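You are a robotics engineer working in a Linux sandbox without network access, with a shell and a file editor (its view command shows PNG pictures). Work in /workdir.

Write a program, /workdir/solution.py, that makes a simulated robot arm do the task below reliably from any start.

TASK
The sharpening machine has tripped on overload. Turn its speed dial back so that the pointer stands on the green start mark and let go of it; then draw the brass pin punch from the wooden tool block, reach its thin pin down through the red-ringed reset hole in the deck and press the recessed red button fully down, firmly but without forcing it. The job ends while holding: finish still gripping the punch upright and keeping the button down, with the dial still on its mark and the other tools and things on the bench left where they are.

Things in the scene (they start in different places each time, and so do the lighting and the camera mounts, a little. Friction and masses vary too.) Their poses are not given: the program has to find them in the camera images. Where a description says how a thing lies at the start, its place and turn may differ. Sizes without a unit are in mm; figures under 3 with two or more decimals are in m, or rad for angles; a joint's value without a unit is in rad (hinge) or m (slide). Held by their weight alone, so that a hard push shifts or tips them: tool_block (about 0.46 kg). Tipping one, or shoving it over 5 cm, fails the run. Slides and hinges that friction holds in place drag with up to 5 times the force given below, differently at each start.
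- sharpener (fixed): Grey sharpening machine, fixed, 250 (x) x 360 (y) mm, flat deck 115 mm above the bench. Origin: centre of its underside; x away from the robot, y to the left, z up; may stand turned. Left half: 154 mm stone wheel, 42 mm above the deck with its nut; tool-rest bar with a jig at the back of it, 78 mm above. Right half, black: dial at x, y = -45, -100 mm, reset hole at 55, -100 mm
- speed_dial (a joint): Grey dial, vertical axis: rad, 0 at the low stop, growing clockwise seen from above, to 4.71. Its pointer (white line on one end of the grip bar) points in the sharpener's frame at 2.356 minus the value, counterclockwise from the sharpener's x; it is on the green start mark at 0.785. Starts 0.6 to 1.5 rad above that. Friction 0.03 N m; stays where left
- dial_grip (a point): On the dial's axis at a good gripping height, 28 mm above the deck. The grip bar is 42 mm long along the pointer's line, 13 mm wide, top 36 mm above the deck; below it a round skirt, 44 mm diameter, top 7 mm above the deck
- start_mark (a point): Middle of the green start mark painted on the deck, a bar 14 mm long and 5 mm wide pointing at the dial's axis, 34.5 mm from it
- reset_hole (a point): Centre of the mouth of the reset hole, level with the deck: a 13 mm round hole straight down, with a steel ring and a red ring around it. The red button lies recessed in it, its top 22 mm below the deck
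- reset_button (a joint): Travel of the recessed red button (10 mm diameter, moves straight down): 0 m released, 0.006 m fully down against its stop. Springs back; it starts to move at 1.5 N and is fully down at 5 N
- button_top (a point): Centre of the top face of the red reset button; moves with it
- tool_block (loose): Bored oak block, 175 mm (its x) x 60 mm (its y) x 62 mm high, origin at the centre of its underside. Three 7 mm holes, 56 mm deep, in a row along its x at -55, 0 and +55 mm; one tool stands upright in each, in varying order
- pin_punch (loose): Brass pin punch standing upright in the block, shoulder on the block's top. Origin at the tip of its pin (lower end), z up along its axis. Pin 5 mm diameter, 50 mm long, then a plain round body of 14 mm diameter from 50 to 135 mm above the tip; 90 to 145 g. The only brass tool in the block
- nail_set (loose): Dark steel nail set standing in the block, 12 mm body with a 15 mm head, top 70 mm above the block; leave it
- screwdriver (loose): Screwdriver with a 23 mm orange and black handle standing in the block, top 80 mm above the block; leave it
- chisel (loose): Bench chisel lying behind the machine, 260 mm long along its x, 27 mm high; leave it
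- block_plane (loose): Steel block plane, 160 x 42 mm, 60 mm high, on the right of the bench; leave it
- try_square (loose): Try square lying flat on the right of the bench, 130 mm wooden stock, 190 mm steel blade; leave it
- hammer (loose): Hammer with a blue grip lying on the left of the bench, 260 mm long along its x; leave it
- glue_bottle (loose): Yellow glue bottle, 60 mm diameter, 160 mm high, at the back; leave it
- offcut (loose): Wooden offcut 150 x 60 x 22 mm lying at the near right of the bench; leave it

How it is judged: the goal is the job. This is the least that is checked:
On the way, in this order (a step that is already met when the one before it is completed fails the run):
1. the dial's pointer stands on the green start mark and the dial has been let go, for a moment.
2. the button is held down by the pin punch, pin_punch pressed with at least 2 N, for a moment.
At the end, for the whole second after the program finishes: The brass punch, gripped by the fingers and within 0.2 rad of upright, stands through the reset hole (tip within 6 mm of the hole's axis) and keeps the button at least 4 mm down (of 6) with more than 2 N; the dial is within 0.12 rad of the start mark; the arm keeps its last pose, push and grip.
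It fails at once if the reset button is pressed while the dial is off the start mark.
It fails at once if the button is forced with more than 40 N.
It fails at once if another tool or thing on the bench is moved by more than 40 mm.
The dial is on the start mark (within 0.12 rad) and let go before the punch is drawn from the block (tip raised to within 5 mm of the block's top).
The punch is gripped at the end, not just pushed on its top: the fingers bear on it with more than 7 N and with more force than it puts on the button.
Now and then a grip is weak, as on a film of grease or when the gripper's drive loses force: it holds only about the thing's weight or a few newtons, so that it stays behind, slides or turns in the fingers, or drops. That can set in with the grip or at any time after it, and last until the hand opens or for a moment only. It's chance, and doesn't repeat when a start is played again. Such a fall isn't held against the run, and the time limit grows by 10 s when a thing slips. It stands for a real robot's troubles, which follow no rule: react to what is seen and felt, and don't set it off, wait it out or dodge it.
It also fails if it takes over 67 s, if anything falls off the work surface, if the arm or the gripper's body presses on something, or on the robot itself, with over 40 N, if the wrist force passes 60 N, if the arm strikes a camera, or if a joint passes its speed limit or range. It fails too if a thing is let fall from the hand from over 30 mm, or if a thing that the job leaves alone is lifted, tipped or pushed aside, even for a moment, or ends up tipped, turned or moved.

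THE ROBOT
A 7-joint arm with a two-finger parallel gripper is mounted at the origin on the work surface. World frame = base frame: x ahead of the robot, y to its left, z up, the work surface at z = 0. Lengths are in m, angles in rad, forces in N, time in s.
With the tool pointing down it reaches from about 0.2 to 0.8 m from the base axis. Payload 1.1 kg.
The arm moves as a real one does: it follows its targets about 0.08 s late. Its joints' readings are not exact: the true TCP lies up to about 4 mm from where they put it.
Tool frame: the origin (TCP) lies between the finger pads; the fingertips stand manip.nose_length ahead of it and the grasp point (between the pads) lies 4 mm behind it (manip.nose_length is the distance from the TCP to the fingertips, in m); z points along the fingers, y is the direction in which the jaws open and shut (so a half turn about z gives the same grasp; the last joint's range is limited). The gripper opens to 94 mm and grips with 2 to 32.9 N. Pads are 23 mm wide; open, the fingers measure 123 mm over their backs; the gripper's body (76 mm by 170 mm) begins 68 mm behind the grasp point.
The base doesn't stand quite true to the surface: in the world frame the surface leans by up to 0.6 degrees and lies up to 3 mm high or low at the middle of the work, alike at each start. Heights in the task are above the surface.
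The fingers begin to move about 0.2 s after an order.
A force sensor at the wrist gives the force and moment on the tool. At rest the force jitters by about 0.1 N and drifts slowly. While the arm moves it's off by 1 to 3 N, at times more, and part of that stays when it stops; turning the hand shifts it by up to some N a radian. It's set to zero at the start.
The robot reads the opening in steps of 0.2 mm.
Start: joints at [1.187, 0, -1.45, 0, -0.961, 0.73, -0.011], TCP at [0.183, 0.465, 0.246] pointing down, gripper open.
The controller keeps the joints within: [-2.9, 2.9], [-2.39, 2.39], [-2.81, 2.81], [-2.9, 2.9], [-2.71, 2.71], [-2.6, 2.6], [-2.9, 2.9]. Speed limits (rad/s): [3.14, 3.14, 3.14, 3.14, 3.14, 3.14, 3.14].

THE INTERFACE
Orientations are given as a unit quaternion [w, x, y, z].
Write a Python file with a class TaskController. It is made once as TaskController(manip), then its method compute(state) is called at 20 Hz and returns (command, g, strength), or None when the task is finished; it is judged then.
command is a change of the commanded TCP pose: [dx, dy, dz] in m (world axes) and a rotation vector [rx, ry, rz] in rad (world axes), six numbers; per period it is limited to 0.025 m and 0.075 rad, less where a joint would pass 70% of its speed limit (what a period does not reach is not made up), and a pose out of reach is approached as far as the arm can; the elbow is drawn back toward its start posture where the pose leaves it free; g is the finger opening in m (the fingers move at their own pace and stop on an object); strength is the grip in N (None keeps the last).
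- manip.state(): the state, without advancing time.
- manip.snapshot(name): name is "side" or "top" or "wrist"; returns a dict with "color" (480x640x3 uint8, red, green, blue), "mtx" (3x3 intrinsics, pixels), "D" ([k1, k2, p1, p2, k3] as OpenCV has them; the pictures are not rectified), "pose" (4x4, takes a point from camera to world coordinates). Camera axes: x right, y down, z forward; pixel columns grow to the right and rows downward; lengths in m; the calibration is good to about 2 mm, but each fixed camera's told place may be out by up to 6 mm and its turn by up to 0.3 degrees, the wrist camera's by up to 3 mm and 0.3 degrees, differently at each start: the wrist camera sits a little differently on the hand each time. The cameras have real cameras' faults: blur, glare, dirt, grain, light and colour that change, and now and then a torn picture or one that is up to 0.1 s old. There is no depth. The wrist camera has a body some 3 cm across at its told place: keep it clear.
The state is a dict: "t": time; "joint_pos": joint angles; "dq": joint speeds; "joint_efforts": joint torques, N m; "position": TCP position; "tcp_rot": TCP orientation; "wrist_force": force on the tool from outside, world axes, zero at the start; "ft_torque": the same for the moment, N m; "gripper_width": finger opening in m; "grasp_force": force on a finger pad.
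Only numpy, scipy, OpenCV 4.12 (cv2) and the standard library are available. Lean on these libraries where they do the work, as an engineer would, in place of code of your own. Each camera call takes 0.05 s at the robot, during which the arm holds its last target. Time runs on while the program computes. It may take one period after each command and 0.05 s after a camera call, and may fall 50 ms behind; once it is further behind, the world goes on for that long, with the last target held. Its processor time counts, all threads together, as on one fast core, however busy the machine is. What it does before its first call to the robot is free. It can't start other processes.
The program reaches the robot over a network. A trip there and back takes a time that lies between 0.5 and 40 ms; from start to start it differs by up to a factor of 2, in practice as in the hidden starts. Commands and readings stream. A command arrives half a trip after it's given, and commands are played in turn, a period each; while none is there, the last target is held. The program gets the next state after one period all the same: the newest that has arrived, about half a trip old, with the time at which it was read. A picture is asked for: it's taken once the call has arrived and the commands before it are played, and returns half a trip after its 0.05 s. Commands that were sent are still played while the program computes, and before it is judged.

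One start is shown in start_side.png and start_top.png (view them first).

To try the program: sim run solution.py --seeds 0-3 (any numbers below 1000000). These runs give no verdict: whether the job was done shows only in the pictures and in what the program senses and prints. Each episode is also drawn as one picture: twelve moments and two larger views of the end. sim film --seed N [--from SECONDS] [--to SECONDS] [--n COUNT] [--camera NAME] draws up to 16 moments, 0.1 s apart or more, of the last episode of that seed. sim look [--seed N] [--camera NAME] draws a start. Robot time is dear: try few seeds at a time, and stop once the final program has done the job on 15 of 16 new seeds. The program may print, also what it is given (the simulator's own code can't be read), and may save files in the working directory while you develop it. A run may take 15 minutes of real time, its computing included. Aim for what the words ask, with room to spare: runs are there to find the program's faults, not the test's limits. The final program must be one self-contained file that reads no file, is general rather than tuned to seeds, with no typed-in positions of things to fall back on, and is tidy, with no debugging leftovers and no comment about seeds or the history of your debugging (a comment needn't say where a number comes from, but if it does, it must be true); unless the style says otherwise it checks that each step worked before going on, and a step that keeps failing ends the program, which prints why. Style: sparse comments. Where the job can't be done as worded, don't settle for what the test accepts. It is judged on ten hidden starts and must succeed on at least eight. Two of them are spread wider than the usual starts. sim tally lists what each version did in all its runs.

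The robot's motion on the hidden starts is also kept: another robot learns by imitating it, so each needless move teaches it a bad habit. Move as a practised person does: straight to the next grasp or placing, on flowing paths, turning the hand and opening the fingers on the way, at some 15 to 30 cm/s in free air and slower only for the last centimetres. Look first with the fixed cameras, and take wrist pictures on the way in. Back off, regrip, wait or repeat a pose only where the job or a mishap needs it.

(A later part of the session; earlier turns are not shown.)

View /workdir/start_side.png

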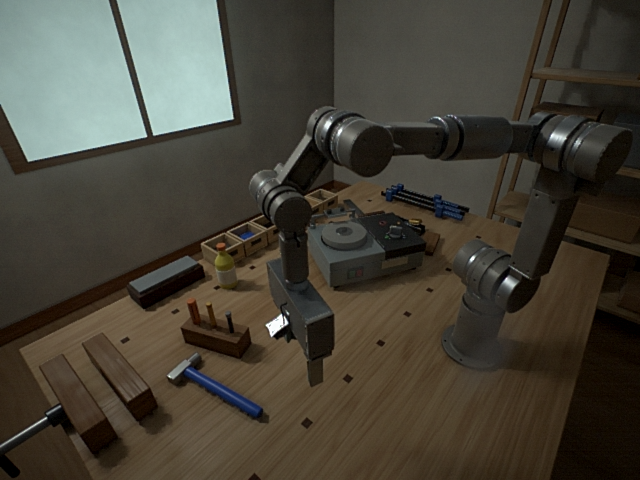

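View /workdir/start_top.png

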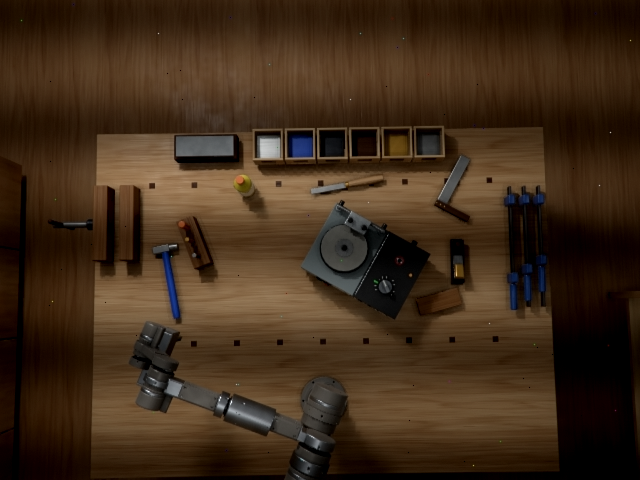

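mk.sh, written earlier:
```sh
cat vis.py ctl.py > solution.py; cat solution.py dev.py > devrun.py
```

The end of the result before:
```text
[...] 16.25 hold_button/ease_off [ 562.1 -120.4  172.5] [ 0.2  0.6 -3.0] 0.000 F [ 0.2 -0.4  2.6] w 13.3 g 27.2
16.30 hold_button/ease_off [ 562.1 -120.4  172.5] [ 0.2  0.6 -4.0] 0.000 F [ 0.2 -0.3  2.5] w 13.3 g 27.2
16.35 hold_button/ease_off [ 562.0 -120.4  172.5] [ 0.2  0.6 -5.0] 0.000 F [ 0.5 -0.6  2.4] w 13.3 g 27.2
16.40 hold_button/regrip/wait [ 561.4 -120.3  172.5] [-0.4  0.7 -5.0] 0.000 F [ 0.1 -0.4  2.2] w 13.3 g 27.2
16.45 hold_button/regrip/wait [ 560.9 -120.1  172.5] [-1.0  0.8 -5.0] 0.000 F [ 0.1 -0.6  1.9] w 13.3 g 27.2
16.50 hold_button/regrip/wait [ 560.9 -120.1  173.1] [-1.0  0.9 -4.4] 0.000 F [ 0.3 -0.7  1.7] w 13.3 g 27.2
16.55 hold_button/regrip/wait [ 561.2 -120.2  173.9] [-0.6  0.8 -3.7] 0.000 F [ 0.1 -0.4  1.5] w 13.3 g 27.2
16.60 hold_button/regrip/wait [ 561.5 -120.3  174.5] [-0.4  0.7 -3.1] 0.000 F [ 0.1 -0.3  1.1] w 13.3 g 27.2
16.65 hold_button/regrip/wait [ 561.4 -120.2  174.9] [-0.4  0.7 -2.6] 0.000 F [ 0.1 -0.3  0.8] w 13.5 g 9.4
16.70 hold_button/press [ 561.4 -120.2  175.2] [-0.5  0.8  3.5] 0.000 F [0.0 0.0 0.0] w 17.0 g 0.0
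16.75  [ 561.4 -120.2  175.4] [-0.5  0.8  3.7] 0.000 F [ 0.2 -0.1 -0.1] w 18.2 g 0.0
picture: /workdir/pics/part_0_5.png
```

```bash
cd /workdir; python3 - <<'E'
s=open('ctl.py').read()
a=s.index('    def regrip');b=s.index('    def carry_punch')
s=s[:a]+'''    def regrip(self, opening):
        """Let go of the standing punch for an instant; the order to close follows before the fingers have moved."""
        self.opening = opening
        yield from self.wait(0.2)
        self.opening = 0.0
        yield from self.wait(0.25)
        yield from self.close_fingers(PUNCH_GRIP)

'''+s[b:]
a=s.index('    def ease_off')
s=s[:a]+'''    def load(self):
        return self.force[2] - self.unloaded

    def ease_off(self):
        """Let the button come up, so that it does not flick the punch when the fingers open."""
        rise = np.interp(self.load(), [1.5, 5.0], [0.001, BUTTON_TRAVEL + 0.001])
        yield from self.glide([overhead(self.target, self.position[2] + rise)], speed=0.04)
        yield from self.wait(0.25, lambda: self.load() < 2)

    def lower(self, aim, touch_height):
        """Lower the punch until it meets something, or should have; slowly, as it may have slid down in the fingers."""
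        readings = []
        for tick in range(200):
            if self.position[2] > touch_height + 0.01:
                readings.append(self.force[2])
                self.unloaded = np.median(readings) if self.unloaded is None or len(readings) > 4 else self.unloaded
            if self.load() > 1.8 or self.position[2] < touch_height - BUTTON_TRAVEL or not self.holding():
                return
            speed = np.interp(self.target[2] - touch_height, [-0.002, 0.004], [0.02, 0.04])
            off = (aim - self.position) * [1, 1, 0]
            steer = 0.1 * off * (tick > 4 and np.linalg.norm(off) > 0.002)
            yield self.step(self.target + steer - up(speed * PERIOD))
        raise Failure("the arm does not get down to the reset hole")

    def press(self, aim):
        """Bear down firmly: "down" if the button's soft travel was felt first, else "blocked" or "slipping"."""
        touch_height = aim[2] - BUTTON_DEPTH + self.tip_drop
        touched, steady = None, 0
        for _ in range(200):
            if touched is None or self.load() < 0.7 and self.position[2] > touch_height - BUTTON_TRAVEL:
                yield from self.lower(aim, touch_height)
                touched, stiff_at = self.position[2], None
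                yield self.step(overhead(self.target, touched - 0.0035))
            if stiff_at is None and self.load() > 6.5:
                stiff_at = self.position[2]
            if not self.holding() or touched - self.position[2] > BUTTON_TRAVEL + 0.003:
                return "slipping"
            steady = steady + 1 if FIRM <= self.load() <= 2 * FIRM else 0
            if steady > 5:
                if self.squeeze < 2 * self.load():
                    return "slipping"
                return "down" if touched - stiff_at > 0.002 else "blocked"
            speed = np.interp(self.load(), [4.5, 6.5, FIRM + 1.5, 1.6 * FIRM, 3 * FIRM], [0.007, 0.003, 0.0, 0.0, -0.006])
            yield self.step(self.target - up(speed * PERIOD))
        return "slipping"
'''
s=s.replace("""                yield from self.regrip(0.014 + 0.005 * slips)
""","""                yield from self.regrip(0.014 + 0.005 * slips)
                self.tip_drop = self.position[2] - (aim[2] - BUTTON_DEPTH)
""")
s=s.replace("aim, slips, self.unloaded = self.machine(HOLE), 0, None","aim, slips, self.unloaded = self.machine(HOLE), 0, None")
s=s.replace("""            if self.position[2] > touch_height + 0.01:
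                readings.append(self.force[2])
                self.unloaded = np.median(readings) if self.unloaded is None or len(readings) > 4 else self.unloaded
""","""            readings.append(self.force[2])
            if self.unloaded is None or len(readings) > 8:
                self.unloaded = np.median(readings)
""")
open('ctl.py','w').write(s)
E
cat > t_regrip.py <<'E'

_Dev=TaskController
class TaskController(_Dev):
    def hold_button(s):
        aim=s.machine(HOLE);s.unloaded=None;slips=0
        while s.state['t']<60:
            o=yield from s.press(aim)
            print('%.1f'%s.state['t'],o,'load %.1f sq %.1f w %.1f'%(s.load(),s.squeeze,s.width*1e3),((s.position-aim)*1e3).round(1),s.force.round(1),np.round(s.state['ft_torque'],3))
            if not s.holding(): return
            slips=slips+1 if o=='slipping' else 1
            if s.position[2]-aim[2]<0.045: return
            yield from s.ease_off()
            yield from s.regrip(0.014+0.005*slips)
            s.tip_drop=s.position[2]-(aim[2]-BUTTON_DEPTH)
E
sh mk.sh; cat devrun.py t_regrip.py > t1.py; sim run t1.py --seeds 11-12
```

```text
seed 11: ran (30.57 s, 0.88 s of it while the program computed)
  peaks (forces smoothed over 0.04 s; joint_speed as a share of its limit): {'wrist_N': 9.27, 'joint_speed': 0.51}
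  printed:
    16.8 down load 9.3 sq 32.9 w 13.3 [ 0.7 -0.6 67.6] [-1.   0.9  8.3] [ 0.208  0.221 -0.   ]
    20.0 slipping load 2.0 sq 12.3 w 13.5 [ 0.6  0.7 62. ] [-0.2 -0.2  1.4] [-0.089  0.025 -0.005]
    22.2 down load 9.4 sq 32.9 w 13.3 [ 1.1  0.6 57.1] [-1.3  0.5  8.8] [ 0.097  0.274 -0.004]
    24.8 down load 10.3 sq 32.9 w 13.3 [ 0.7 -0.1 56.3] [-1.9  2.1  9.1] [0.516 0.429 0.01 ]
    27.4 down load 9.3 sq 32.9 w 13.3 [ 0.5 -0.1 56. ] [-1.5  0.7  8.2] [ 0.163  0.345 -0.006]
    29.2 slipping load 1.2 sq 0.0 w 0.5 [ 0.1  0.1 64.1] [-0.3  0.3  0. ] [0.008 0.013 0.012]
    key 2868 t 29.2 dial 1.3000000000000018 ('punch', 'nail_set', 'screwdriver')
    load 1.2 depth 22.0 Fxy [-0.3  0.3] minsq 0.0 w 0.5 13.5 pics 7 drop 0.086 hole [ 0.534 -0.239  0.114] foot [ 0.545  0.377 -0.   ]
seed 12: ran (22.98 s, 0.17 s of it while the program computed)
  peaks (forces smoothed over 0.04 s; joint_speed as a share of its limit): {'wrist_N': 8.37, 'joint_speed': 0.57}
  printed:
    14.7 down load 9.4 sq 32.9 w 13.3 [ 1.   0.  64.5] [-1.   0.   8.3] [-0.082  0.271 -0.004]
    17.3 down load 9.3 sq 32.9 w 13.3 [ 1.   0.7 64.1] [-0.3  0.4  8. ] [ 0.044  0.052 -0.01 ]
    19.8 down load 9.8 sq 32.9 w 13.0 [ 0.8  0.5 64.7] [-0.9  0.9  8.5] [ 0.178  0.248 -0.017]
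    21.7 slipping load 1.3 sq 0.0 w 0.5 [ 0.2 -0.  72.8] [-0.2  0.1  0. ] [-0.005  0.003  0.007]
    key 5621 t 21.7 dial 0.9300000000000015 ('nail_set', 'punch', 'screwdriver')
    load 1.3 depth 22.0 Fxy [-0.2  0.1] minsq 0.0 w 0.5 13.3 pics 7 drop 0.095 hole [0.543 0.022 0.115] foot [ 0.511  0.427 -0.003]
seed 11 drawn, picture: /workdir/pics/film_31_11.png
seed 12 drawn, picture: /workdir/pics/film_31_12.png
2 run
```

```bash
cd /workdir; python3 lg.py 2868 19 23 | cut -c1-150; python3 lg.py 5621 19.5 22 | cut -c1-150
```

View /workdir/pics/film_31_12.png

```text
19.04 hold_button/press [ 534.9 -238.4  180.9] [1.0 0.6 3.1] 0.001 F [-0.7  0.6  7.7] w 13.3 g 32.9
19.09 hold_button/press [ 534.9 -238.4  180.9] [1.1 0.6 3.1] 0.001 F [-0.7  0.5  7.9] w 13.3 g 32.9
19.14 hold_button/press [ 534.9 -238.4  180.9] [1.1 0.6 3.2] 0.001 F [-0.8  0.6  8.2] w 13.3 g 32.9
19.19 hold_button/press [ 535.0 -238.4  180.9] [1.1 0.5 3.2] 0.001 F [-0.8  0.6  8.4] w 13.3 g 32.9
19.24 hold_button/press [ 535.0 -238.4  180.8] [1.1 0.5 3.2] 0.001 F [-0.8  0.5  8.6] w 13.3 g 32.9
19.29 hold_button/press [ 535.0 -238.4  180.7] [1.2 0.5 3.4] 0.001 F [-0.1  0.0  3.3] w 13.3 g 24.6
19.34 hold_button/press [ 534.7 -238.3  180.0] [0.9 0.7 3.1] 0.001 F [-0.1 -0.1  1.8] w 13.5 g 13.3
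19.39 hold_button/press [ 534.3 -238.1  179.3] [0.4 0.8 2.8] 0.001 F [-0.4 -0.1  1.1] w 13.5 g 12.4
19.44 hold_button/press [ 534.1 -238.0  178.9] [0.3 0.9 2.7] 0.001 F [-0.3 -0.1  1.1] w 13.5 g 12.3
19.49 hold_button/press [ 534.0 -238.0  178.7] [0.2 0.9 2.8] 0.001 F [-0.3 -0.2  1.5] w 13.5 g 12.3
19.54 hold_button/press [ 534.1 -238.0  178.5] [0.2 0.9 3.0] 0.001 F [-0.4 -0.2  1.5] w 13.5 g 12.3
19.59 hold_button/press [ 534.1 -238.0  178.3] [0.2 0.9 3.1] 0.001 F [-0.2 -0.3  1.5] w 13.5 g 12.3
19.64 hold_button/press [ 534.1 -238.0  178.1] [0.2 0.9 3.3] 0.001 F [-0.2 -0.3  1.5] w 13.5 g 12.3
19.69 hold_button/press [ 534.2 -238.1  177.9] [0.3 0.9 3.4] 0.001 F [-0.1 -0.2  1.4] w 13.5 g 12.3
19.74 hold_button/press [ 534.4 -238.2  177.7] [0.5 0.8 3.6] 0.001 F [-0.1 -0.2  1.4] w 13.5 g 12.3
19.79 hold_button/press [ 534.4 -238.2  177.5] [0.6 0.8 3.7] 0.001 F [-0.2 -0.2  1.4] w 13.5 g 12.3
19.84 hold_button/press [ 534.4 -238.2  177.3] [0.6 0.8 3.8] 0.001 F [-0.3 -0.3  1.4] w 13.5 g 12.3
19.89 hold_button/press [ 534.5 -238.2  177.0] [0.6 0.8 4.0] 0.001 F [-0.2 -0.4  1.4] w 13.5 g 12.3
19.94 hold_button/press [ 534.5 -238.2  176.7] [0.7 0.7 3.9] 0.001 F [-0.1 -0.3  1.6] w 13.5 g 12.3
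19.99 hold_button/ease_off/glide [ 534.5 -238.2  175.9] [0.6 0.7 2.2] 0.001 F [-0.2 -0.2  1.4] w 13.5 g 12.3
20.04 hold_button/ease_off/glide [ 534.4 -238.2  175.1] [ 0.6  0.8 -0.3] 0.001 F [-0.3 -0.5  1.3] w 13.5 g 12.3
20.09 hold_button/ease_off/glide [ 534.3 -238.1  174.6] [ 0.5  0.8 -2.4] 0.001 F [-0.3 -0.5  1.3] w 13.5 g 12.3
20.14 hold_button/ease_off/glide [ 534.3 -238.1  174.5] [ 0.5  0.8 -3.3] 0.001 F [-0.2 -0.3  1.3] w 13.5 g 12.3
20.19 hold_button/regrip/wait [ 534.3 -238.1  174.5] [ 0.4  0.8 -3.3] 0.001 F [ 0.3 -0.6  1.3] w 13.5 g 12.3
20.24 hold_button/regrip/wait [ 533.6 -237.8  174.5] [-0.2  1.1 -3.3] 0.001 F [-0.3 -0.5  1.6] w 13.5 g 12.3
20.29 hold_button/regrip/wait [ 533.2 -237.6  174.5] [-0.6  1.3 -3.3] 0.001 F [-0.4 -0.5  1.4] w 13.5 g 12.3
20.34 hold_button/regrip/wait [ 533.0 -237.6  174.5] [-0.8  1.4 -3.3] 0.001 F [-0.5 -0.4  0.8] w 13.5 g 12.3
20.39 hold_button/regrip/wait [ 533.2 -237.7  175.0] [-0.6  1.3 -2.8] 0.001 F [-0.3 -0.6  0.9] w 13.5 g 12.3
20.44 hold_button/regrip/wait [ 533.6 -237.8  175.6] [-0.2  1.2 -2.1] 0.001 F [-0.1  0.1  0.1] w 15.0 g 0.0
20.49 hold_button/regrip/wait [ 533.9 -237.9  176.2] [ 0.1  1.0 -1.6] 0.001 F [-0.2  0.3  0.0] w 20.4 g 0.0
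20.54 hold_button/regrip/wait [ 534.1 -238.0  176.6] [ 0.3  0.9 -1.1] 0.001 F [-0.3  0.4  0.0] w 22.9 g 0.0
20.59 hold_button/regrip/wait [ 534.1 -238.0  176.9] [ 0.3  0.9 -0.8] 0.001 F [-0.2  0.2  0.0] w 23.6 g 0.0
20.64 /regrip/close_fingers/wait [ 534.2 -238.0  177.2] [ 0.3  0.9 -0.6] 0.001 F [-0.3  0.1  0.0] w 22.4 g 0.0
20.69 /regrip/close_fingers/wait [ 534.2 -238.0  177.4] [ 0.4  0.9 -0.4] 0.001 F [ 0.1  1.1 -0.0] w 15.7 g 0.0
20.74 hold_button/press/lower [ 534.1 -238.0  177.5] [0.3 1.0 1.1] 0.001 F [ 0.1  0.6 -1.1] w 13.3 g 32.9
20.79 hold_button/press/lower [ 534.0 -237.9  177.5] [0.2 1.0 2.3] 0.001 F [-0.2  0.5 -0.9] w 13.3 g 32.9
20.84 hold_button/press/lower [ 534.0 -238.0  177.5] [0.1 1.0 3.3] 0.001 F [-0.2  0.3 -0.9] w 13.3 g 32.9
20.89 hold_button/press/lower [ 534.0 -238.0  177.5] [0.1 1.0 4.3] 0.001 F [-0.3  0.1 -0.9] w 13.3 g 32.9
20.94 hold_button/press/lower [ 534.0 -238.0  177.5] [0.2 1.0 5.3] 0.001 F [-0.8  0.4 -0.8] w 13.3 g 32.9
20.99 hold_button/press/lower [ 534.5 -238.2  177.5] [0.7 0.7 6.3] 0.001 F [-0.8  0.3 -0.6] w 13.3 g 32.9
21.04 hold_button/press/lower [ 534.9 -238.4  177.5] [1.0 0.6 7.2] 0.001 F [-1.3  0.5 -0.5] w 13.3 g 32.9
21.09 hold_button/press [ 535.1 -238.5  177.3] [1.3 0.5 3.5] 0.001 F [-1.6  0.6  1.4] w 13.3 g 32.9
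21.14 hold_button/press [ 535.0 -238.4  176.4] [1.2 0.5 2.9] 0.001 F [-1.3  0.4  1.7] w 13.3 g 32.9
21.19 hold_button/press [ 534.7 -238.3  175.8] [0.9 0.6 2.7] 0.001 F [-1.3  0.5  0.8] w 13.3 g 32.9
21.24 hold_button/press [ 534.8 -238.3  175.8] [0.9 0.6 3.1] 0.001 F [-1.1  0.4  1.4] w 13.3 g 32.9
21.29 hold_button/press [ 534.8 -238.3  175.8] [1.0 0.6 3.5] 0.001 F [-1.0  0.4  1.5] w 13.3 g 32.9
21.34 hold_button/press [ 534.8 -238.3  175.8] [0.9 0.6 3.8] 0.001 F [-1.1  0.4  1.4] w 13.3 g 32.9
21.39 hold_button/press [ 534.7 -238.3  175.7] [0.8 0.7 4.0] 0.001 F [-0.8  0.2  1.6] w 13.3 g 32.9
21.44 hold_button/press [ 534.6 -238.2  174.9] [0.7 0.7 3.6] 0.001 F [-0.8  0.1  2.2] w 13.3 g 32.9
21.49 hold_button/press [ 534.5 -238.2  174.1] [0.7 0.7 3.1] 0.001 F [-0.5 -0.2  2.2] w 13.3 g 32.9
21.54 hold_button/press [ 534.4 -238.2  173.4] [0.6 0.8 2.8] 0.001 F [-0.5 -0.0  2.7] w 13.3 g 32.9
21.59 hold_button/press [ 534.4 -238.2  172.9] [0.6 0.8 2.6] 0.001 F [-0.6 -0.1  3.0] w 13.3 g 32.9
21.64 hold_button/press [ 534.5 -238.2  172.4] [0.6 0.8 2.5] 0.001 F [-0.8  0.0  3.2] w 13.3 g 32.9
21.69 hold_button/press [ 534.5 -238.2  172.0] [0.6 0.8 2.5] 0.001 F [-0.7  0.1  3.5] w 13.3 g 32.9
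21.74 hold_button/press [ 534.5 -238.2  171.6] [0.6 0.8 2.4] 0.001 F [-0.7  0.0  3.7] w 13.3 g 32.9
21.79 hold_button/press [ 534.5 -238.2  171.3] [0.6 0.7 2.4] 0.001 F [-0.7  0.2  4.3] w 13.3 g 32.9
21.84 hold_button/press [ 534.6 -238.3  171.2] [0.8 0.7 2.4] 0.001 F [-0.9  0.2  6.7] w 13.3 g 32.9
21.89 hold_button/press [ 534.7 -238.3  171.1] [0.9 0.6 2.4] 0.001 F [-1.0  0.5  7.2] w 13.3 g 32.9
21.94 hold_button/press [ 534.8 -238.3  171.1] [1.0 0.6 2.5] 0.001 F [-1.2  0.5  7.9] w 13.3 g 32.9
21.99 hold_button/press [ 534.8 -238.4  171.1] [1.0 0.6 2.5] 0.001 F [-1.2  0.5  8.1] w 13.3 g 32.9
22.04 hold_button/press [ 534.8 -238.4  171.1] [1.0 0.6 2.5] 0.001 F [-1.3  0.5  8.3] w 13.3 g 32.9
22.09 hold_button/press [ 534.9 -238.4  171.1] [1.0 0.6 2.6] 0.001 F [-1.3  0.5  8.3] w 13.3 g 32.9
22.14 hold_button/press [ 534.9 -238.4  171.0] [1.0 0.6 2.6] 0.001 F [-1.3  0.5  8.5] w 13.3 g 32.9
22.19 hold_button/press [ 534.9 -238.4  171.0] [1.1 0.6 2.6] 0.001 F [-1.4  0.6  8.6] w 13.3 g 32.9
22.24 hold_button/ease_off/glide [ 534.9 -238.4  171.0] [1.1 0.6 1.6] 0.001 F [-1.3  0.5  8.8] w 13.3 g 32.9
22.29 hold_button/ease_off/glide [ 534.9 -238.4  171.0] [ 1.1  0.6 -0.3] 0.001 F [-1.4  0.6  8.7] w 13.3 g 32.9
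22.34 hold_button/ease_off/glide [ 534.9 -238.4  171.0] [ 1.1  0.6 -2.2] 0.001 F [-1.4  0.6  8.8] w 13.3 g 32.9
22.39 hold_button/ease_off/glide [ 534.9 -238.4  171.0] [ 1.1  0.6 -4.1] 0.001 F [-1.4  0.5  8.8] w 13.3 g 32.9
22.44 hold_button/ease_off/glide [ 534.9 -238.4  171.0] [ 1.0  0.6 -6.0] 0.001 F [-0.9  0.3  8.4] w 13.3 g 32.9
22.49 hold_button/ease_off/glide [ 534.4 -238.2  171.0] [ 0.5  0.8 -7.0] 0.001 F [-0.4 -0.0  8.0] w 13.3 g 32.9
22.54 hold_button/ease_off/wait [ 534.0 -238.0  171.2] [ 0.2  1.0 -6.8] 0.001 F [-0.0 -0.3  3.4] w 13.3 g 32.9
22.59 hold_button/ease_off/wait [ 533.9 -237.9  171.8] [ 0.0  1.0 -6.2] 0.001 F [ 0.0 -0.5  3.3] w 13.3 g 32.9
22.64 hold_button/ease_off/wait [ 533.9 -238.0  172.6] [ 0.1  1.0 -5.4] 0.001 F [ 0.0 -0.6  2.9] w 13.3 g 32.9
22.69 hold_button/ease_off/wait [ 534.0 -238.0  173.4] [ 0.2  1.0 -4.6] 0.001 F [ 0.0 -0.7  2.5] w 13.3 g 32.9
22.74 hold_button/ease_off/wait [ 533.9 -238.0  174.0] [ 0.1  1.0 -4.0] 0.001 F [-0.1 -0.7  2.1] w 13.3 g 32.9
22.79 hold_button/regrip/wait [ 533.9 -237.9  174.5] [ 0.1  1.0 -3.5] 0.001 F [ 0.1 -0.7  2.1] w 13.3 g 32.9
22.84 hold_button/regrip/wait [ 533.9 -237.9  174.9] [ 0.1  1.0 -3.1] 0.001 F [ 0.3 -0.7  1.7] w 13.3 g 32.9
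22.89 hold_button/regrip/wait [ 533.9 -238.0  175.3] [ 0.1  1.0 -2.8] 0.001 F [ 0.1 -0.7  1.4] w 13.3 g 32.9
22.94 hold_button/regrip/wait [ 533.9 -238.0  175.6] [ 0.1  1.0 -2.5] 0.001 F [ 0.2 -0.6  1.5] w 13.3 g 32.9
22.99 hold_button/regrip/wait [ 533.9 -237.9  175.8] [ 0.1  1.0 -2.2] 0.001 F [ 0.3 -0.5  1.4] w 13.3 g 32.9
19.51 hold_button/press [543.9  22.0 180.1] [0.5 0.5 3.1] 0.000 F [-0.1  1.1  3.7] w 13.0 g 32.9
19.56 hold_button/press [543.9  22.0 179.7] [0.6 0.5 2.7] 0.000 F [-0.8  1.0  7.8] w 13.0 g 32.9
19.61 hold_button/press [544.1  22.0 179.6] [0.7 0.5 2.7] 0.000 F [-0.8  1.1  8.3] w 13.0 g 32.9
19.66 hold_button/press [544.1  22.0 179.6] [0.7 0.5 2.7] 0.000 F [-0.9  1.0  8.3] w 13.0 g 32.9
19.71 hold_button/press [544.1  22.0 179.6] [0.7 0.5 2.7] 0.000 F [-0.9  1.0  8.3] w 13.0 g 32.9
19.76 hold_button/press [544.1  22.0 179.6] [0.8 0.5 2.7] 0.000 F [-1.0  0.8  8.4] w 13.0 g 32.9
19.81 hold_button/ease_off/glide [544.2  22.0 179.6] [0.8 0.5 1.7] 0.000 F [-0.9  0.9  8.5] w 13.0 g 32.9
19.86 hold_button/ease_off/glide [544.2  22.0 179.6] [ 0.8  0.5 -0.2] 0.000 F [-1.0  0.9  8.5] w 13.0 g 32.9
19.91 hold_button/ease_off/glide [544.2  22.0 179.6] [ 0.8  0.5 -2.1] 0.000 F [-1.0  1.0  8.5] w 13.0 g 32.9
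19.96 hold_button/ease_off/glide [544.2  22.0 179.6] [ 0.8  0.5 -4.1] 0.000 F [-1.0  1.0  8.5] w 13.0 g 32.9
20.01 hold_button/ease_off/glide [544.2  22.0 179.6] [ 0.8  0.5 -6.0] 0.000 F [-0.4  1.2  8.0] w 13.0 g 32.9
20.06 hold_button/ease_off/glide [543.6  22.0 179.6] [ 0.2  0.5 -7.0] 0.000 F [0.0 1.6 7.0] w 13.0 g 32.9
20.11 hold_button/ease_off/wait [543.2  22.0 179.9] [-0.2  0.4 -6.7] 0.000 F [0.2 1.3 3.4] w 13.0 g 32.9
20.16 hold_button/ease_off/wait [543.2  22.0 180.8] [-0.2  0.4 -5.8] 0.000 F [0.5 1.3 3.0] w 13.0 g 32.9
20.21 hold_button/ease_off/wait [543.4  22.0 182.0] [ 0.0  0.4 -4.6] 0.000 F [0.9 1.0 2.7] w 13.0 g 32.9
20.26 hold_button/ease_off/wait [543.3  22.0 182.8] [-0.0  0.4 -3.8] 0.000 F [1.1 0.9 2.2] w 13.0 g 32.9
20.31 hold_button/ease_off/wait [543.3  22.0 183.4] [-0.1  0.4 -3.2] 0.000 F [0.7 0.9 1.8] w 13.0 g 32.9
20.36 hold_button/regrip/wait [543.2  22.0 183.8] [-0.2  0.4 -2.8] -0.000 F [0.5 0.9 1.4] w 13.0 g 32.9
20.41 hold_button/regrip/wait [543.1  22.0 184.2] [-0.2  0.4 -2.4] -0.000 F [0.6 0.7 1.2] w 13.0 g 32.9
20.46 hold_button/regrip/wait [543.1  22.0 184.5] [-0.2  0.4 -2.1] -0.000 F [0.5 0.5 1.1] w 13.0 g 32.9
20.51 hold_button/regrip/wait [543.2  22.0 184.8] [-0.2  0.4 -1.8] -0.000 F [0.7 0.6 0.8] w 13.0 g 32.9
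20.56 hold_button/regrip/wait [543.2  22.0 185.0] [-0.2  0.4 -1.6] -0.000 F [0.6 0.6 0.7] w 13.0 g 32.9
20.61 hold_button/regrip/wait [543.1  22.0 185.1] [-0.3  0.4 -1.5] -0.000 F [0.2 0.3 0.2] w 14.5 g 0.0
20.66 hold_button/regrip/wait [542.6  21.7 185.1] [-0.8  0.1 -1.5] -0.000 F [-0.0  0.4  0.0] w 17.5 g 0.0
20.71 hold_button/regrip/wait [542.6  21.5 185.1] [-0.8 -0.1 -1.5] -0.000 F [-0.1  0.3 -0.1] w 18.5 g 0.0
20.76 hold_button/regrip/wait [542.7  21.5 185.2] [-0.7 -0.1 -1.4] -0.000 F [0.1 0.2 0.0] w 18.7 g 0.0
20.81 /regrip/close_fingers/wait [542.8  21.5 185.4] [-0.6 -0.1 -1.3] -0.000 F [-0.0  0.2 -0.1] w 17.5 g 0.0
20.86 /regrip/close_fingers/wait [542.9  21.5 185.5] [-0.5 -0.1 -1.1] -0.000 F [-0.1  0.3 -0.0] w 10.8 g 0.0
20.91 /regrip/close_fingers/wait [542.9  21.5 185.6] [-0.5 -0.1 -1.0] -0.000 F [-0.2  0.4 -0.2] w 3.9 g 0.0
20.96 /regrip/close_fingers/wait [543.0  21.5 186.0] [-0.4 -0.1 -0.6] -0.000 F [0.0 0.4 0.0] w 1.5 g 0.0
21.01 /regrip/close_fingers/wait [543.0  21.5 186.4] [-0.4 -0.1 -0.2] -0.000 F [0.0 0.4 0.1] w 0.5 g 0.0
21.06 /regrip/close_fingers/wait [543.1  21.5 186.7] [-0.3 -0.1  0.1] -0.000 F [-0.1  0.3  0.1] w 0.5 g 0.0
21.11 /regrip/close_fingers/wait [543.1  21.5 186.9] [-0.3 -0.0  0.3] -0.000 F [-0.1  0.2  0.1] w 0.5 g 0.0
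21.16 /regrip/close_fingers/wait [543.1  21.5 187.0] [-0.3 -0.1  0.4] -0.000 F [-0.2  0.3 -0.0] w 0.5 g 0.0
21.21 /regrip/close_fingers/wait [543.1  21.5 187.1] [-0.3 -0.0  0.4] -0.000 F [-0.1  0.2 -0.0] w 0.5 g 0.0
21.26 /regrip/close_fingers/wait [543.1  21.5 187.1] [-0.3 -0.1  0.5] -0.000 F [-0.0  0.2  0.0] w 0.5 g 0.0
21.31 /regrip/close_fingers/wait [543.1  21.5 187.1] [-0.3 -0.0  0.5] -0.000 F [-0.1  0.3 -0.0] w 0.5 g 0.0
21.36 /regrip/close_fingers/wait [543.1  21.5 187.1] [-0.3 -0.0  0.5] -0.000 F [-0.1  0.3  0.0] w 0.5 g 0.0
21.41 /regrip/close_fingers/wait [543.1  21.5 187.2] [-0.3 -0.0  0.5] -0.000 F [-0.4  0.3 -0.2] w 0.5 g 0.0
21.46 /regrip/close_fingers/wait [543.4  21.5 187.5] [-0.0 -0.0  0.9] -0.000 F [0.1 0.3 0.2] w 0.5 g 0.0
21.51 /regrip/close_fingers/wait [543.6  21.5 187.7] [ 0.2 -0.0  1.1] -0.000 F [0.0 0.2 0.0] w 0.5 g 0.0
21.56 /regrip/close_fingers/wait [543.6  21.5 187.8] [ 0.2 -0.0  1.2] -0.000 F [-0.2  0.1 -0.1] w 0.5 g 0.0
21.61 hold_button/press [543.6  21.5 187.8] [ 0.2 -0.0  3.5] -0.000 F [-0.0  0.1  0.0] w 0.5 g 0.0
21.66  [543.6  21.5 187.8] [ 0.2 -0.0  3.5] -0.000 F [-0.2  0.1  0.0] w 0.5 g 0.0
```

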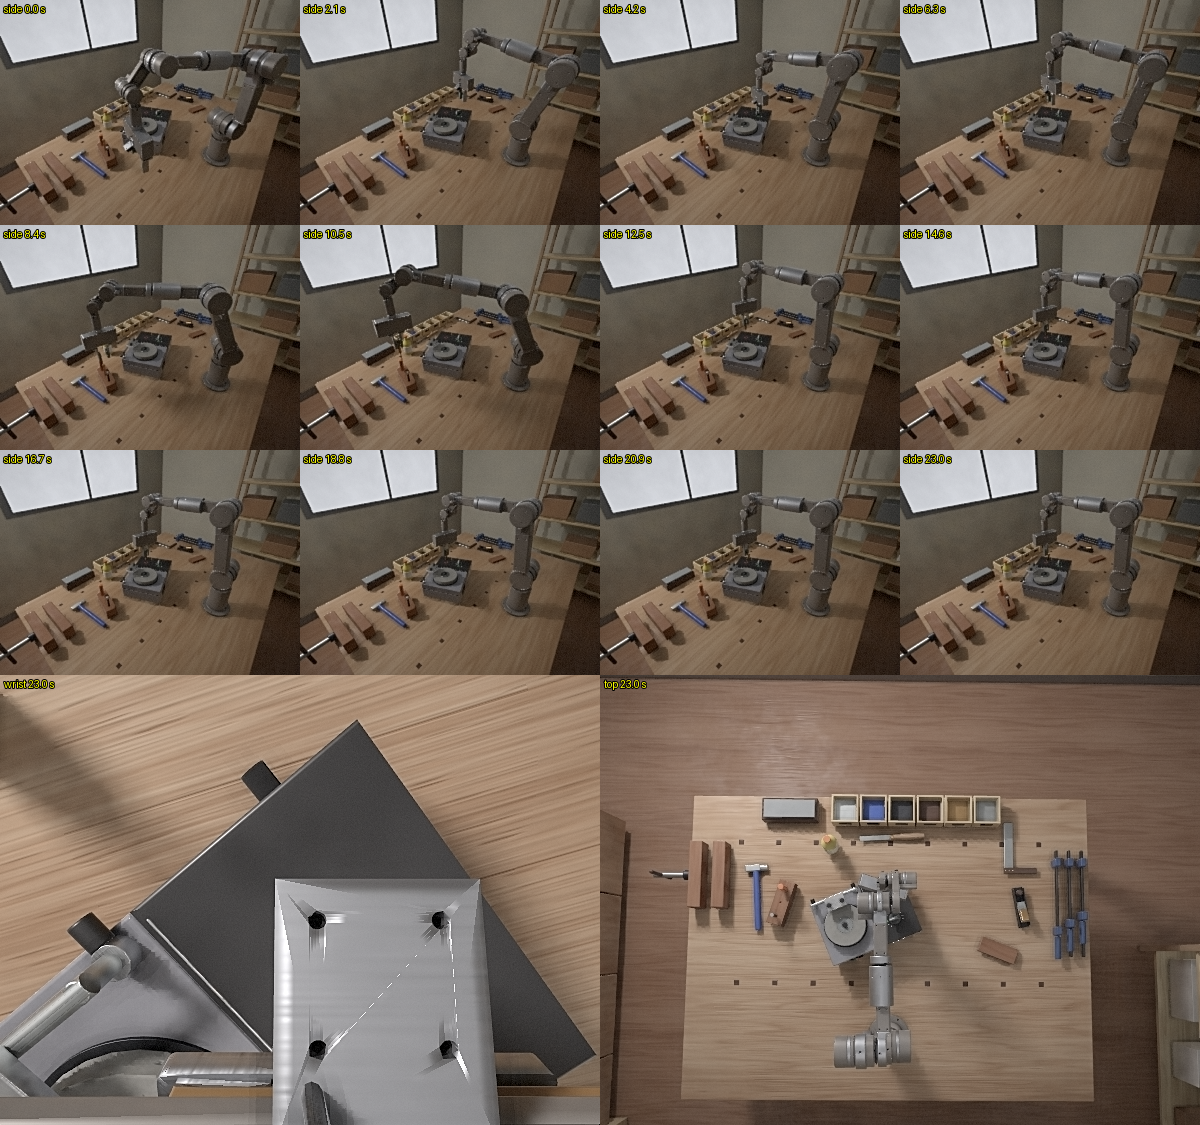

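```bash
cd /workdir; cat > t_drop.py <<'E'

_Dev=TaskController
class TaskController(_Dev):
    def run(s):
        s.take_pose();s.survey()
        yield from s.set_dial()
        yield from s.look_at_block()
        yield from s.grip_punch()
        frac=FRAC
        start,hole=s.target,s.machine(HOLE)
        for c in s.carry_punch():
            if (start[1]-s.position[1])/(start[1]-hole[1])>frac: s.opening=.016;c=(c[0],.016,c[2])
            if s.width>.0145: break
            yield c
        else:
            s.unloaded=None
            yield from s.press(hole)
            yield from s.ease_off()
            s.opening=.05
            yield from s.wait(.6)
            yield from s.glide([overhead(s.target,.25),overhead(s.target,.29),hole+up(.175)-.05*ahead(s.heading)+.05*ahead(s.heading-1.57)])
            yield from s.wait(.3)
            s.wrist_view();return
        print('dropped at',s.position)
        s.opening=OPENING
        p=s.target.copy()
        yield from s.glide([p*[.55,.55,1]])
        yield from s.wait(.7)
        for n in('top','side','wrist'): s.manip.snapshot(n)
E
for a in "13 0.02" "14 0.25" "15 0.55" "16 0.9" "17 2"; do set -- $a; (cat devrun.py; echo "FRAC=$2"; cat t_drop.py) > t2.py; sim run t2.py --seeds $1 | egrep "key|drop|ran|fail|Err|File" ; done
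```

```text
seed 13: ran (14.66 s, 0.19 s of it while the program computed)
    dropped at [0.39854652 0.29371381 0.3185291 ]
    key 0222 t 13.1 dial 1.3000000000000018 ('punch', 'nail_set', 'screwdriver')
seed 14: ran (15.77 s, 0.12 s of it while the program computed)
    dropped at [0.55620201 0.17589483 0.32697714]
    key 7156 t 14.2 dial 1.380000000000002 ('nail_set', 'punch', 'screwdriver')
seed 15: ran (15.15 s, 0.3 s of it while the program computed)
    dropped at [ 0.54242762 -0.01095529  0.32125795]
    key 3363 t 13.6 dial 1.0300000000000016 ('nail_set', 'punch', 'screwdriver')
seed 16: ran (19.54 s, 0.18 s of it while the program computed)
    key 6877 t 18.1 dial 0.9400000000000015 ('screwdriver', 'nail_set', 'punch')
    load 0.2 depth -80.6 Fxy [-0.3  0.1] minsq 0.0 w 15.3 16.0 pics 8 drop 0.096 hole [ 0.462 -0.274  0.114] foot [ 0.536  0.288 -0.002]
seed 17: ran (20.81 s, 0.26 s of it while the program computed)
    key 4066 t 19.4 dial 0.6000000000000012 ('screwdriver', 'punch', 'nail_set')
    load 1.3 depth -81.8 Fxy [0.3 0.2] minsq 32.9 w 13.3 13.3 pics 8 drop 0.096 hole [ 0.575 -0.355  0.114] foot [ 0.499  0.391 -0.002]
```

```bash
cd /workdir; cat > v.py <<'E'
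import pickle,cv2,numpy as np
o=[]
for k in ('0222','7156','3363'):
    P=pickle.load(open('data/r_%s.pkl'%k,'rb'))[0]
    o.append(np.hstack([cv2.resize(P[-3]['color'][120:360,160:480],None,fx=2,fy=2),cv2.resize(P[-2]['color'][170:410,130:450],None,fx=2,fy=2)]))
o.append(np.hstack([pickle.load(open('data/r_%s.pkl'%k,'rb'))[0][-1]['color'] for k in('6877','4066')]))
cv2.imwrite('a.png',np.vstack(o)[...,::-1])
E
python3 v.py
```

View /workdir/a.png

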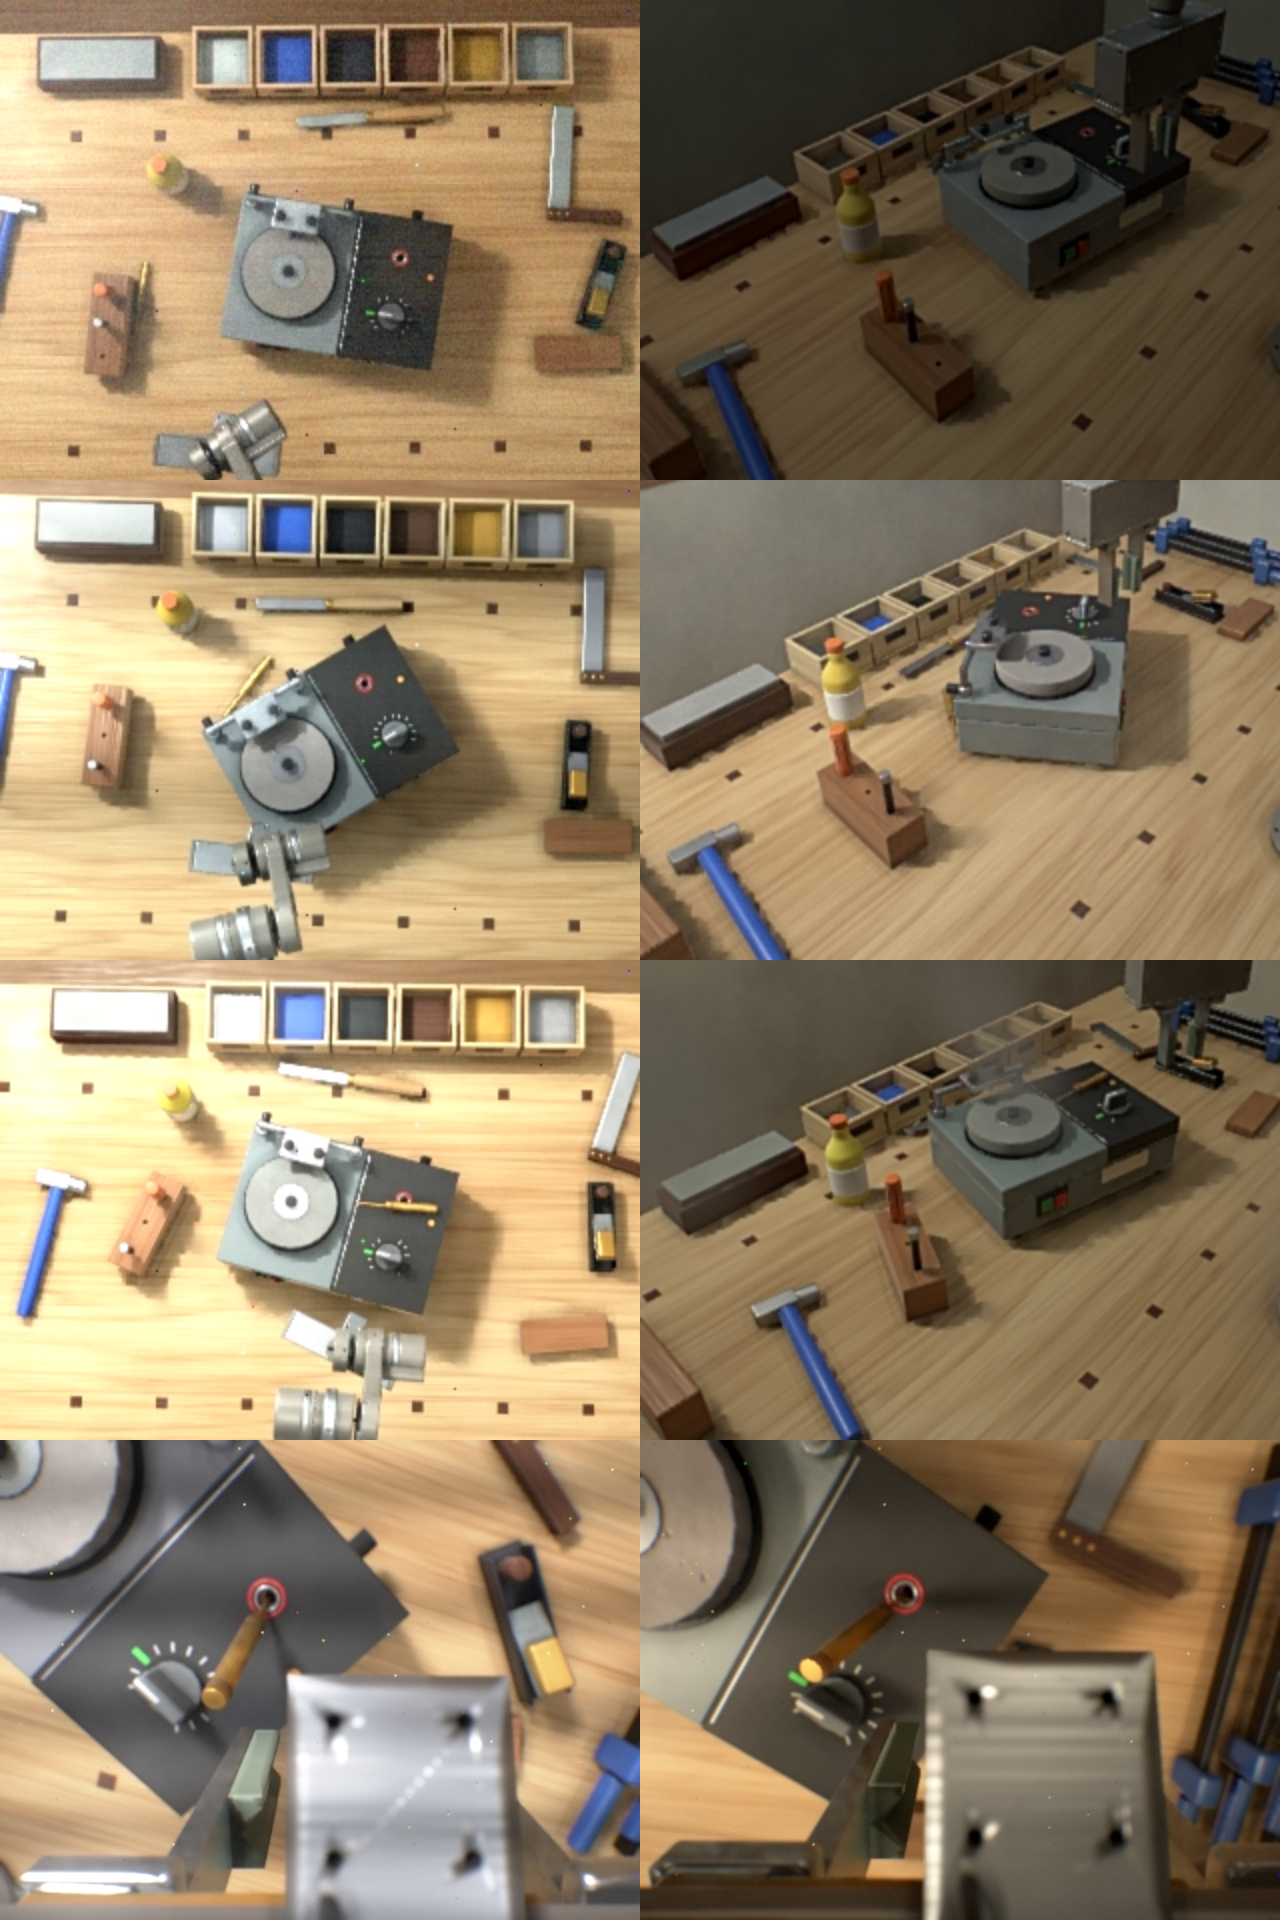

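```bash
cd /workdir; python3 - <<'E'
import pickle,glob,numpy as np
for f in sorted(glob.glob('data/r_*')):
    log=pickle.load(open(f,'rb'))[1];prev=None;o=[]
    for st,p,h,w,g in log:
        if ('carry' in w or 'press' in w or 'turn_dial' in w) and st['grasp_force']>0 and g==0:
            q=round(st['grasp_force']);k=(q,w.split('/')[1][:5] if '/' in w else w)
            if k!=prev and q not in(25,33): o.append((round(st['t'],2),q,k[1]))
            prev=k
    print(f,o[:8])
E
python3 - <<'E'
s=open('/workdir/vis.py').read()
s=s.replace('HOLE = np.array([0.055, -0.100, 0.0])\n','HOLE = np.array([0.055, -0.100, 0.0])\nBUTTON_DEPTH = 0.022\nBUTTON_TRAVEL = 0.006\n')
s+='''

def find_lean(view, hole):
    """The top of the punch where it leans in the reset hole; None if it is not there."""
    pivot, length = hole - up(BUTTON_DEPTH / 2), PUNCH_LENGTH - BUTTON_DEPTH / 2
    axes = level_shifts(0.057, 0.001)
    axes = axes[np.linalg.norm(axes, axis=1) < 0.057]
    axes[:, 2] = np.sqrt(length ** 2 - (axes ** 2).sum(1))
    rim = view.outline_match(view.edges(1.5), circle(pivot, TOPS["punch"][0]), axes)
    body = pivot + axes[:, None] * np.linspace(0.45, 1, 8)[:, None]
    colour = np.log(view.sample(view.image, body) + 12.0)
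    brass = (np.clip((colour[..., 1] - colour[..., 2]) / 0.3, 0, 1) * view.sample(view.free, body)).mean(1)
    best = np.argmax(rim * brass)
    print(rim[best],brass[best])
    return pivot + axes[best] if rim[best] > 0.3 and brass[best] > 0.5 else None
'''
s=s.replace('SLOTS = (','PUNCH_LENGTH = 0.135\nPUNCH_TIP = 0.012\nSLOTS = (')
open('/workdir/vis.py','w').write(s)
E
cat > v.py <<'E'
from vis import *
import pickle
for k in('6877','4066'):
    P,log,v=pickle.load(open('data/r_%s.pkl'%k,'rb'));m=Frame(*v['machine']);V=View(P[-1],v['camera_shift']);t=find_lean(V,m(HOLE));print(t-m(HOLE),V.project(t[None]))
    print(find_lean(View(P[2],v['camera_shift']),m(HOLE)))
E
python3 v.py
```

```text
data/r_0222.pkl []
data/r_0397.pkl []
data/r_2714.pkl [(4.11, 5, 'turn_'), (9.55, 28, 'carry'), (9.6, 27, 'carry'), (12.55, 27, 'press')]
data/r_2868.pkl [(19.34, 13, 'press'), (19.39, 12, 'press')]
data/r_2897.pkl []
data/r_3150.pkl []
data/r_3363.pkl []
data/r_3643.pkl [(4.42, 7, 'turn_')]
data/r_4066.pkl []
data/r_5621.pkl [(3.85, 24, 'turn_')]
data/r_5984.pkl []
data/r_6002.pkl []
data/r_6315.pkl [(4.2, 8, 'turn_')]
data/r_6877.pkl []
data/r_7015.pkl []
data/r_7156.pkl [(4.34, 4, 'turn_')]
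data/r_7374.pkl [(4.65, 5, 'turn_')]
data/r_7966.pkl []
0.6685842 1.0
[-0.049       0.001       0.10290347] [[212.55351 258.03656]]
0.46024972 0.8601102709092471
[ 0.43178922 -0.24749739  0.21983171]
0.7543369 1.0
[-0.039     0.032     0.102274] [[170.82692 230.60707]]
0.69625837 1.0
[ 0.54180499 -0.32511332  0.21837582]
```

```bash
cd /workdir; python3 - <<'E'
s=open('vis.py').read()
s=s.replace("    print(rim[best],brass[best])\n","")
s=s.replace("""    brass = (np.clip((colour[..., 1] - colour[..., 2]) / 0.3, 0, 1) * view.sample(view.free, body)).mean(1)
""","""    yellow = colour[..., :2].min(2) - colour[..., 2]
    brass = (np.clip(yellow / 0.3, 0, 1) * view.sample(view.free, body)).mean(1)
""").replace("0.057","0.06")
open('vis.py','w').write(s)
s=open('ctl.py').read()
s=s.replace("PUNCH_TIP = 0.012\nBUTTON_DEPTH = 0.022\nBUTTON_TRAVEL = 0.006\n","GRIP_HEIGHT = 0.108\n").replace("else 0.108","else GRIP_HEIGHT")
s=s.replace("""        self.opening, self.strength = 0.0, strength
        yield from self.wait(0.8, lambda: self.squeeze > 0.7 * strength)
""",'''        """True if the grip comes up to its strength."""
        self.opening, self.strength = 0.0, strength
        yield from self.wait(0.8, lambda: self.squeeze > 1)
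        return (yield from self.wait(0.15, lambda: self.squeeze > 0.92 * strength))
''')
a=s.index('    def bring_punch');b=s.index('    def look_at_block')
s=s[:a]+'''    def is_over(self, point):
        return np.hypot(*(self.position - point)[:2]) < 0.03

    def bring_punch(self):
        gripped = False
        for _ in range(TRIES):
            if not gripped:
                yield from self.look_at_block()
            gripped = yield from self.grip_punch()
            if gripped and ((yield from self.carry_punch()) or self.is_over(self.machine(HOLE))):
                return
            if not self.is_over(self.punch_foot()):
                raise Failure("the punch fell out of the fingers on the way")
            print("The punch stayed behind; going for it again")
            self.opening = OPENING
            yield from self.wait(0.6, lambda: self.width > 0.024)
        raise Failure("the punch cannot be drawn from the block")

'''+s[b:]
a=s.index('        yield from self.close_fingers(PUNCH_GRIP)\n        for _');b=s.index('    def carry_punch')
s=s[:a]+'''        firm = yield from self.close_fingers(PUNCH_GRIP)
        for _ in range(2):
            if self.holding() and not firm:
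                print("The grip is weak; gripping again")
                firm = yield from self.regrip(0.2)
        self.tip_drop = self.position[2] - foot[2] - PUNCH_TIP
        return self.holding()

    def regrip(self, seconds):
        """Let go of the standing punch for an instant; the order to close follows before the fingers have moved."""
        self.opening = 0.024
        yield from self.wait(seconds)
        self.opening = 0.0
        yield from self.wait(0.25)
        return (yield from self.close_fingers(PUNCH_GRIP))

'''+s[b:]
a=s.index('    def hold_button');b=s.index('    def load')
s=s[:a]+'''    def hold_button(self):
        hole = aim = self.machine(HOLE)
        beside = [hole + 0.004 * ahead(k * np.pi / 4) for k in (0, 4, 2, 6, 1, 5, 3, 7)]
        regrips = 0
        while True:
            outcome = (yield from self.press(aim)) if self.holding() else "lost"
            if outcome == "down":
                return
            if outcome == "blocked":
                if not beside:
                    raise Failure("the pin does not go into the reset hole")
                print("The pin met the deck; trying beside that place")
                aim, clear = beside.pop(0), self.position[2] + 0.006
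                yield from self.glide([overhead(self.target, clear), overhead(aim, clear), overhead(aim, clear - 0.002)],
                                      speed=0.03)
                continue
            regrips += 1
            if regrips > 6:
                raise Failure("the fingers keep losing their hold on the punch")
            if self.holding():
                print("The punch slides in the fingers; gripping it again")
                yield from self.ease_off()
            # Each quick regrip lets the punch lean a little more, so every third time it is set upright afresh.
            if self.holding() and regrips % 3:
                yield from self.regrip(0.1 * (regrips % 3))
            else:
                yield from self.right_punch(aim)
            self.tip_drop = self.position[2] - (hole[2] - BUTTON_DEPTH)

    def right_punch(self, hole):
        """Take the punch that leans in the reset hole with the jaws along its lean, which stands it upright."""
        print("Standing the punch up in the hole")
        self.opening = OPENING
        yield from self.wait(0.6, lambda: self.width > 0.024)
        lookout = hole + up(0.2) - 0.075 * ahead(self.heading)
        yield from self.glide([overhead(self.target, hole[2] + 0.15), overhead(self.target, hole[2] + 0.19), lookout])

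        def measure(view):
            self.punch_top = find_lean(view, hole)
            return self.punch_top
        yield from self.look_from(lookout, self.heading, measure, hole, "the punch in the reset hole")
        lean = (self.punch_top - hole) * [1, 1, 0]
        heading = self.heading
        if np.linalg.norm(lean) > 0.005:
            radial = np.arctan2(hole[1], hole[0])
            heading = radial + wrap(2 * (np.arctan2(lean[1], lean[0]) + np.pi / 2 - radial)) / 2
        self.opening = 0.06
        grip, over = hole + up(GRIP_HEIGHT - PUNCH_TIP - BUTTON_DEPTH), hole + 0.8 * lean
        if (yield from self.reach_down([over + up(0.18), over + up(0.14), grip + 0.8 * lean], heading)):
            yield from self.glide([grip], speed=0.08)
            yield from self.close_fingers(PUNCH_GRIP)

'''+s[b:]
s=s.replace("self.block = self.order = self.dial_error = None","self.block = self.order = self.dial_error = self.unloaded = None")
open('ctl.py','w').write(s)
E
cat > t_lean.py <<'E'

_Dev=TaskController
class TaskController(_Dev):
    def run(s):
        yield from super().run()
        for i in range(3):
            hole=s.machine(HOLE)
            yield from s.ease_off()
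            if i==0:
                yield from s.regrip(.1)
            else:
                yield from s.right_punch(hole);print('top',((s.punch_top-hole)*1e3).round(1))
            s.tip_drop=s.position[2]-(hole[2]-BUTTON_DEPTH)
            yield from s.hold_button()
            print('%.1f'%s.state['t'],'load %.1f sq %.1f w %.1f'%(s.load(),s.squeeze,s.width*1e3),((s.position-hole)*1e3).round(1),s.force.round(1))
            s.manip.snapshot('side')
E
sh mk.sh; python3 v.py; cat devrun.py t_lean.py > t1.py; sim run t1.py --seeds 17-19
```

```text
[-0.049       0.001       0.10290347] [[212.55351 258.03656]]
[ 0.43178922 -0.24749739  0.21983171]
[-0.039     0.032     0.102274] [[170.82692 230.60707]]
[ 0.54180499 -0.32511332  0.21837582]
seed 17: ran (40.11 s, 0.25 s of it while the program computed)
  peaks (forces smoothed over 0.04 s; joint_speed as a share of its limit): {'wrist_N': 8.12, 'joint_speed': 0.44}
  printed:
    19.4 load 9.5 sq 32.9 w 13.3 [ 0.6 -0.1 66.3] [0.1 0.2 8.2]
    Standing the punch up in the hole
    top [ -5.    6.  112.8]
    Standing the punch up in the hole
    31.1 load 9.2 sq 32.8 w 13.3 [ 0.9  0.2 67.5] [ 0.7 -0.5  7.9]
    Standing the punch up in the hole
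    top [-37.   37.  101.4]
    38.7 load 9.2 sq 32.7 w 13.3 [ 0.8 -0.2 67.5] [0.2 0.3 7.9]
    key 4066 t 38.7 dial 0.6000000000000012 ('screwdriver', 'punch', 'nail_set')
    load 9.2 depth 28.3 Fxy [0.2 0.3] minsq 32.7 w 13.3 13.3 pics 16 drop 0.096 hole [ 0.575 -0.355  0.114] foot [ 0.499  0.391 -0.002]
seed 18: ran (32.92 s, 0.15 s of it while the program computed)
  peaks (forces smoothed over 0.04 s; joint_speed as a share of its limit): {'wrist_N': 8.54, 'joint_speed': 0.59}
  printed:
    18.4 load 9.3 sq 32.9 w 13.3 [ 1.1  0.4 66. ] [0.1 0.1 8.4]
    Standing the punch up in the hole
    top [-43.   26.  102.4]
    24.8 load 9.5 sq 32.6 w 13.3 [ 1.1  0.4 67.7] [0.1 0.1 8.5]
    Standing the punch up in the hole
    top [  4.   49.  102.8]
    31.5 load 9.4 sq 32.6 w 13.3 [ 1.2 -0.6 68.4] [0.6 0.  8.5]
    key 6615 t 31.5 dial 1.1500000000000017 ('nail_set', 'punch', 'screwdriver')
    load 9.4 depth 28.3 Fxy [0.6 0. ] minsq 32.6 w 13.3 13.3 pics 14 drop 0.097 hole [ 0.573 -0.128  0.115] foot [ 0.511  0.409 -0.001]
seed 19: ran (33.12 s, 0.18 s of it while the program computed)
  peaks (forces smoothed over 0.04 s; joint_speed as a share of its limit): {'wrist_N': 8.35, 'joint_speed': 0.48}
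  printed:
    18.5 load 9.4 sq 32.9 w 13.3 [ 1.  0. 63.] [-0.2  0.1  8.2]
    Standing the punch up in the hole
    top [-46.   20.  102.4]
    25.1 load 9.4 sq 32.7 w 13.3 [ 1.1  0.2 67.6] [0.5 0.  8.2]
    Standing the punch up in the hole
    top [ -5.   49.  102.8]
    31.7 load 9.5 sq 32.5 w 13.3 [ 0.6 -0.4 68. ] [ 0.6 -0.   8.2]
    key 9563 t 31.7 dial 1.370000000000002 ('nail_set', 'screwdriver', 'punch')
    load 9.5 depth 28.3 Fxy [ 0.6 -0. ] minsq 32.5 w 13.3 13.3 pics 14 drop 0.096 hole [ 0.51  -0.209  0.113] foot [ 0.603  0.348 -0.004]
seed 17 drawn, picture: /workdir/pics/film_39_17.png
seed 18 drawn, picture: /workdir/pics/film_39_18.png
seed 19 drawn, picture: /workdir/pics/film_39_19.png
3 run
```

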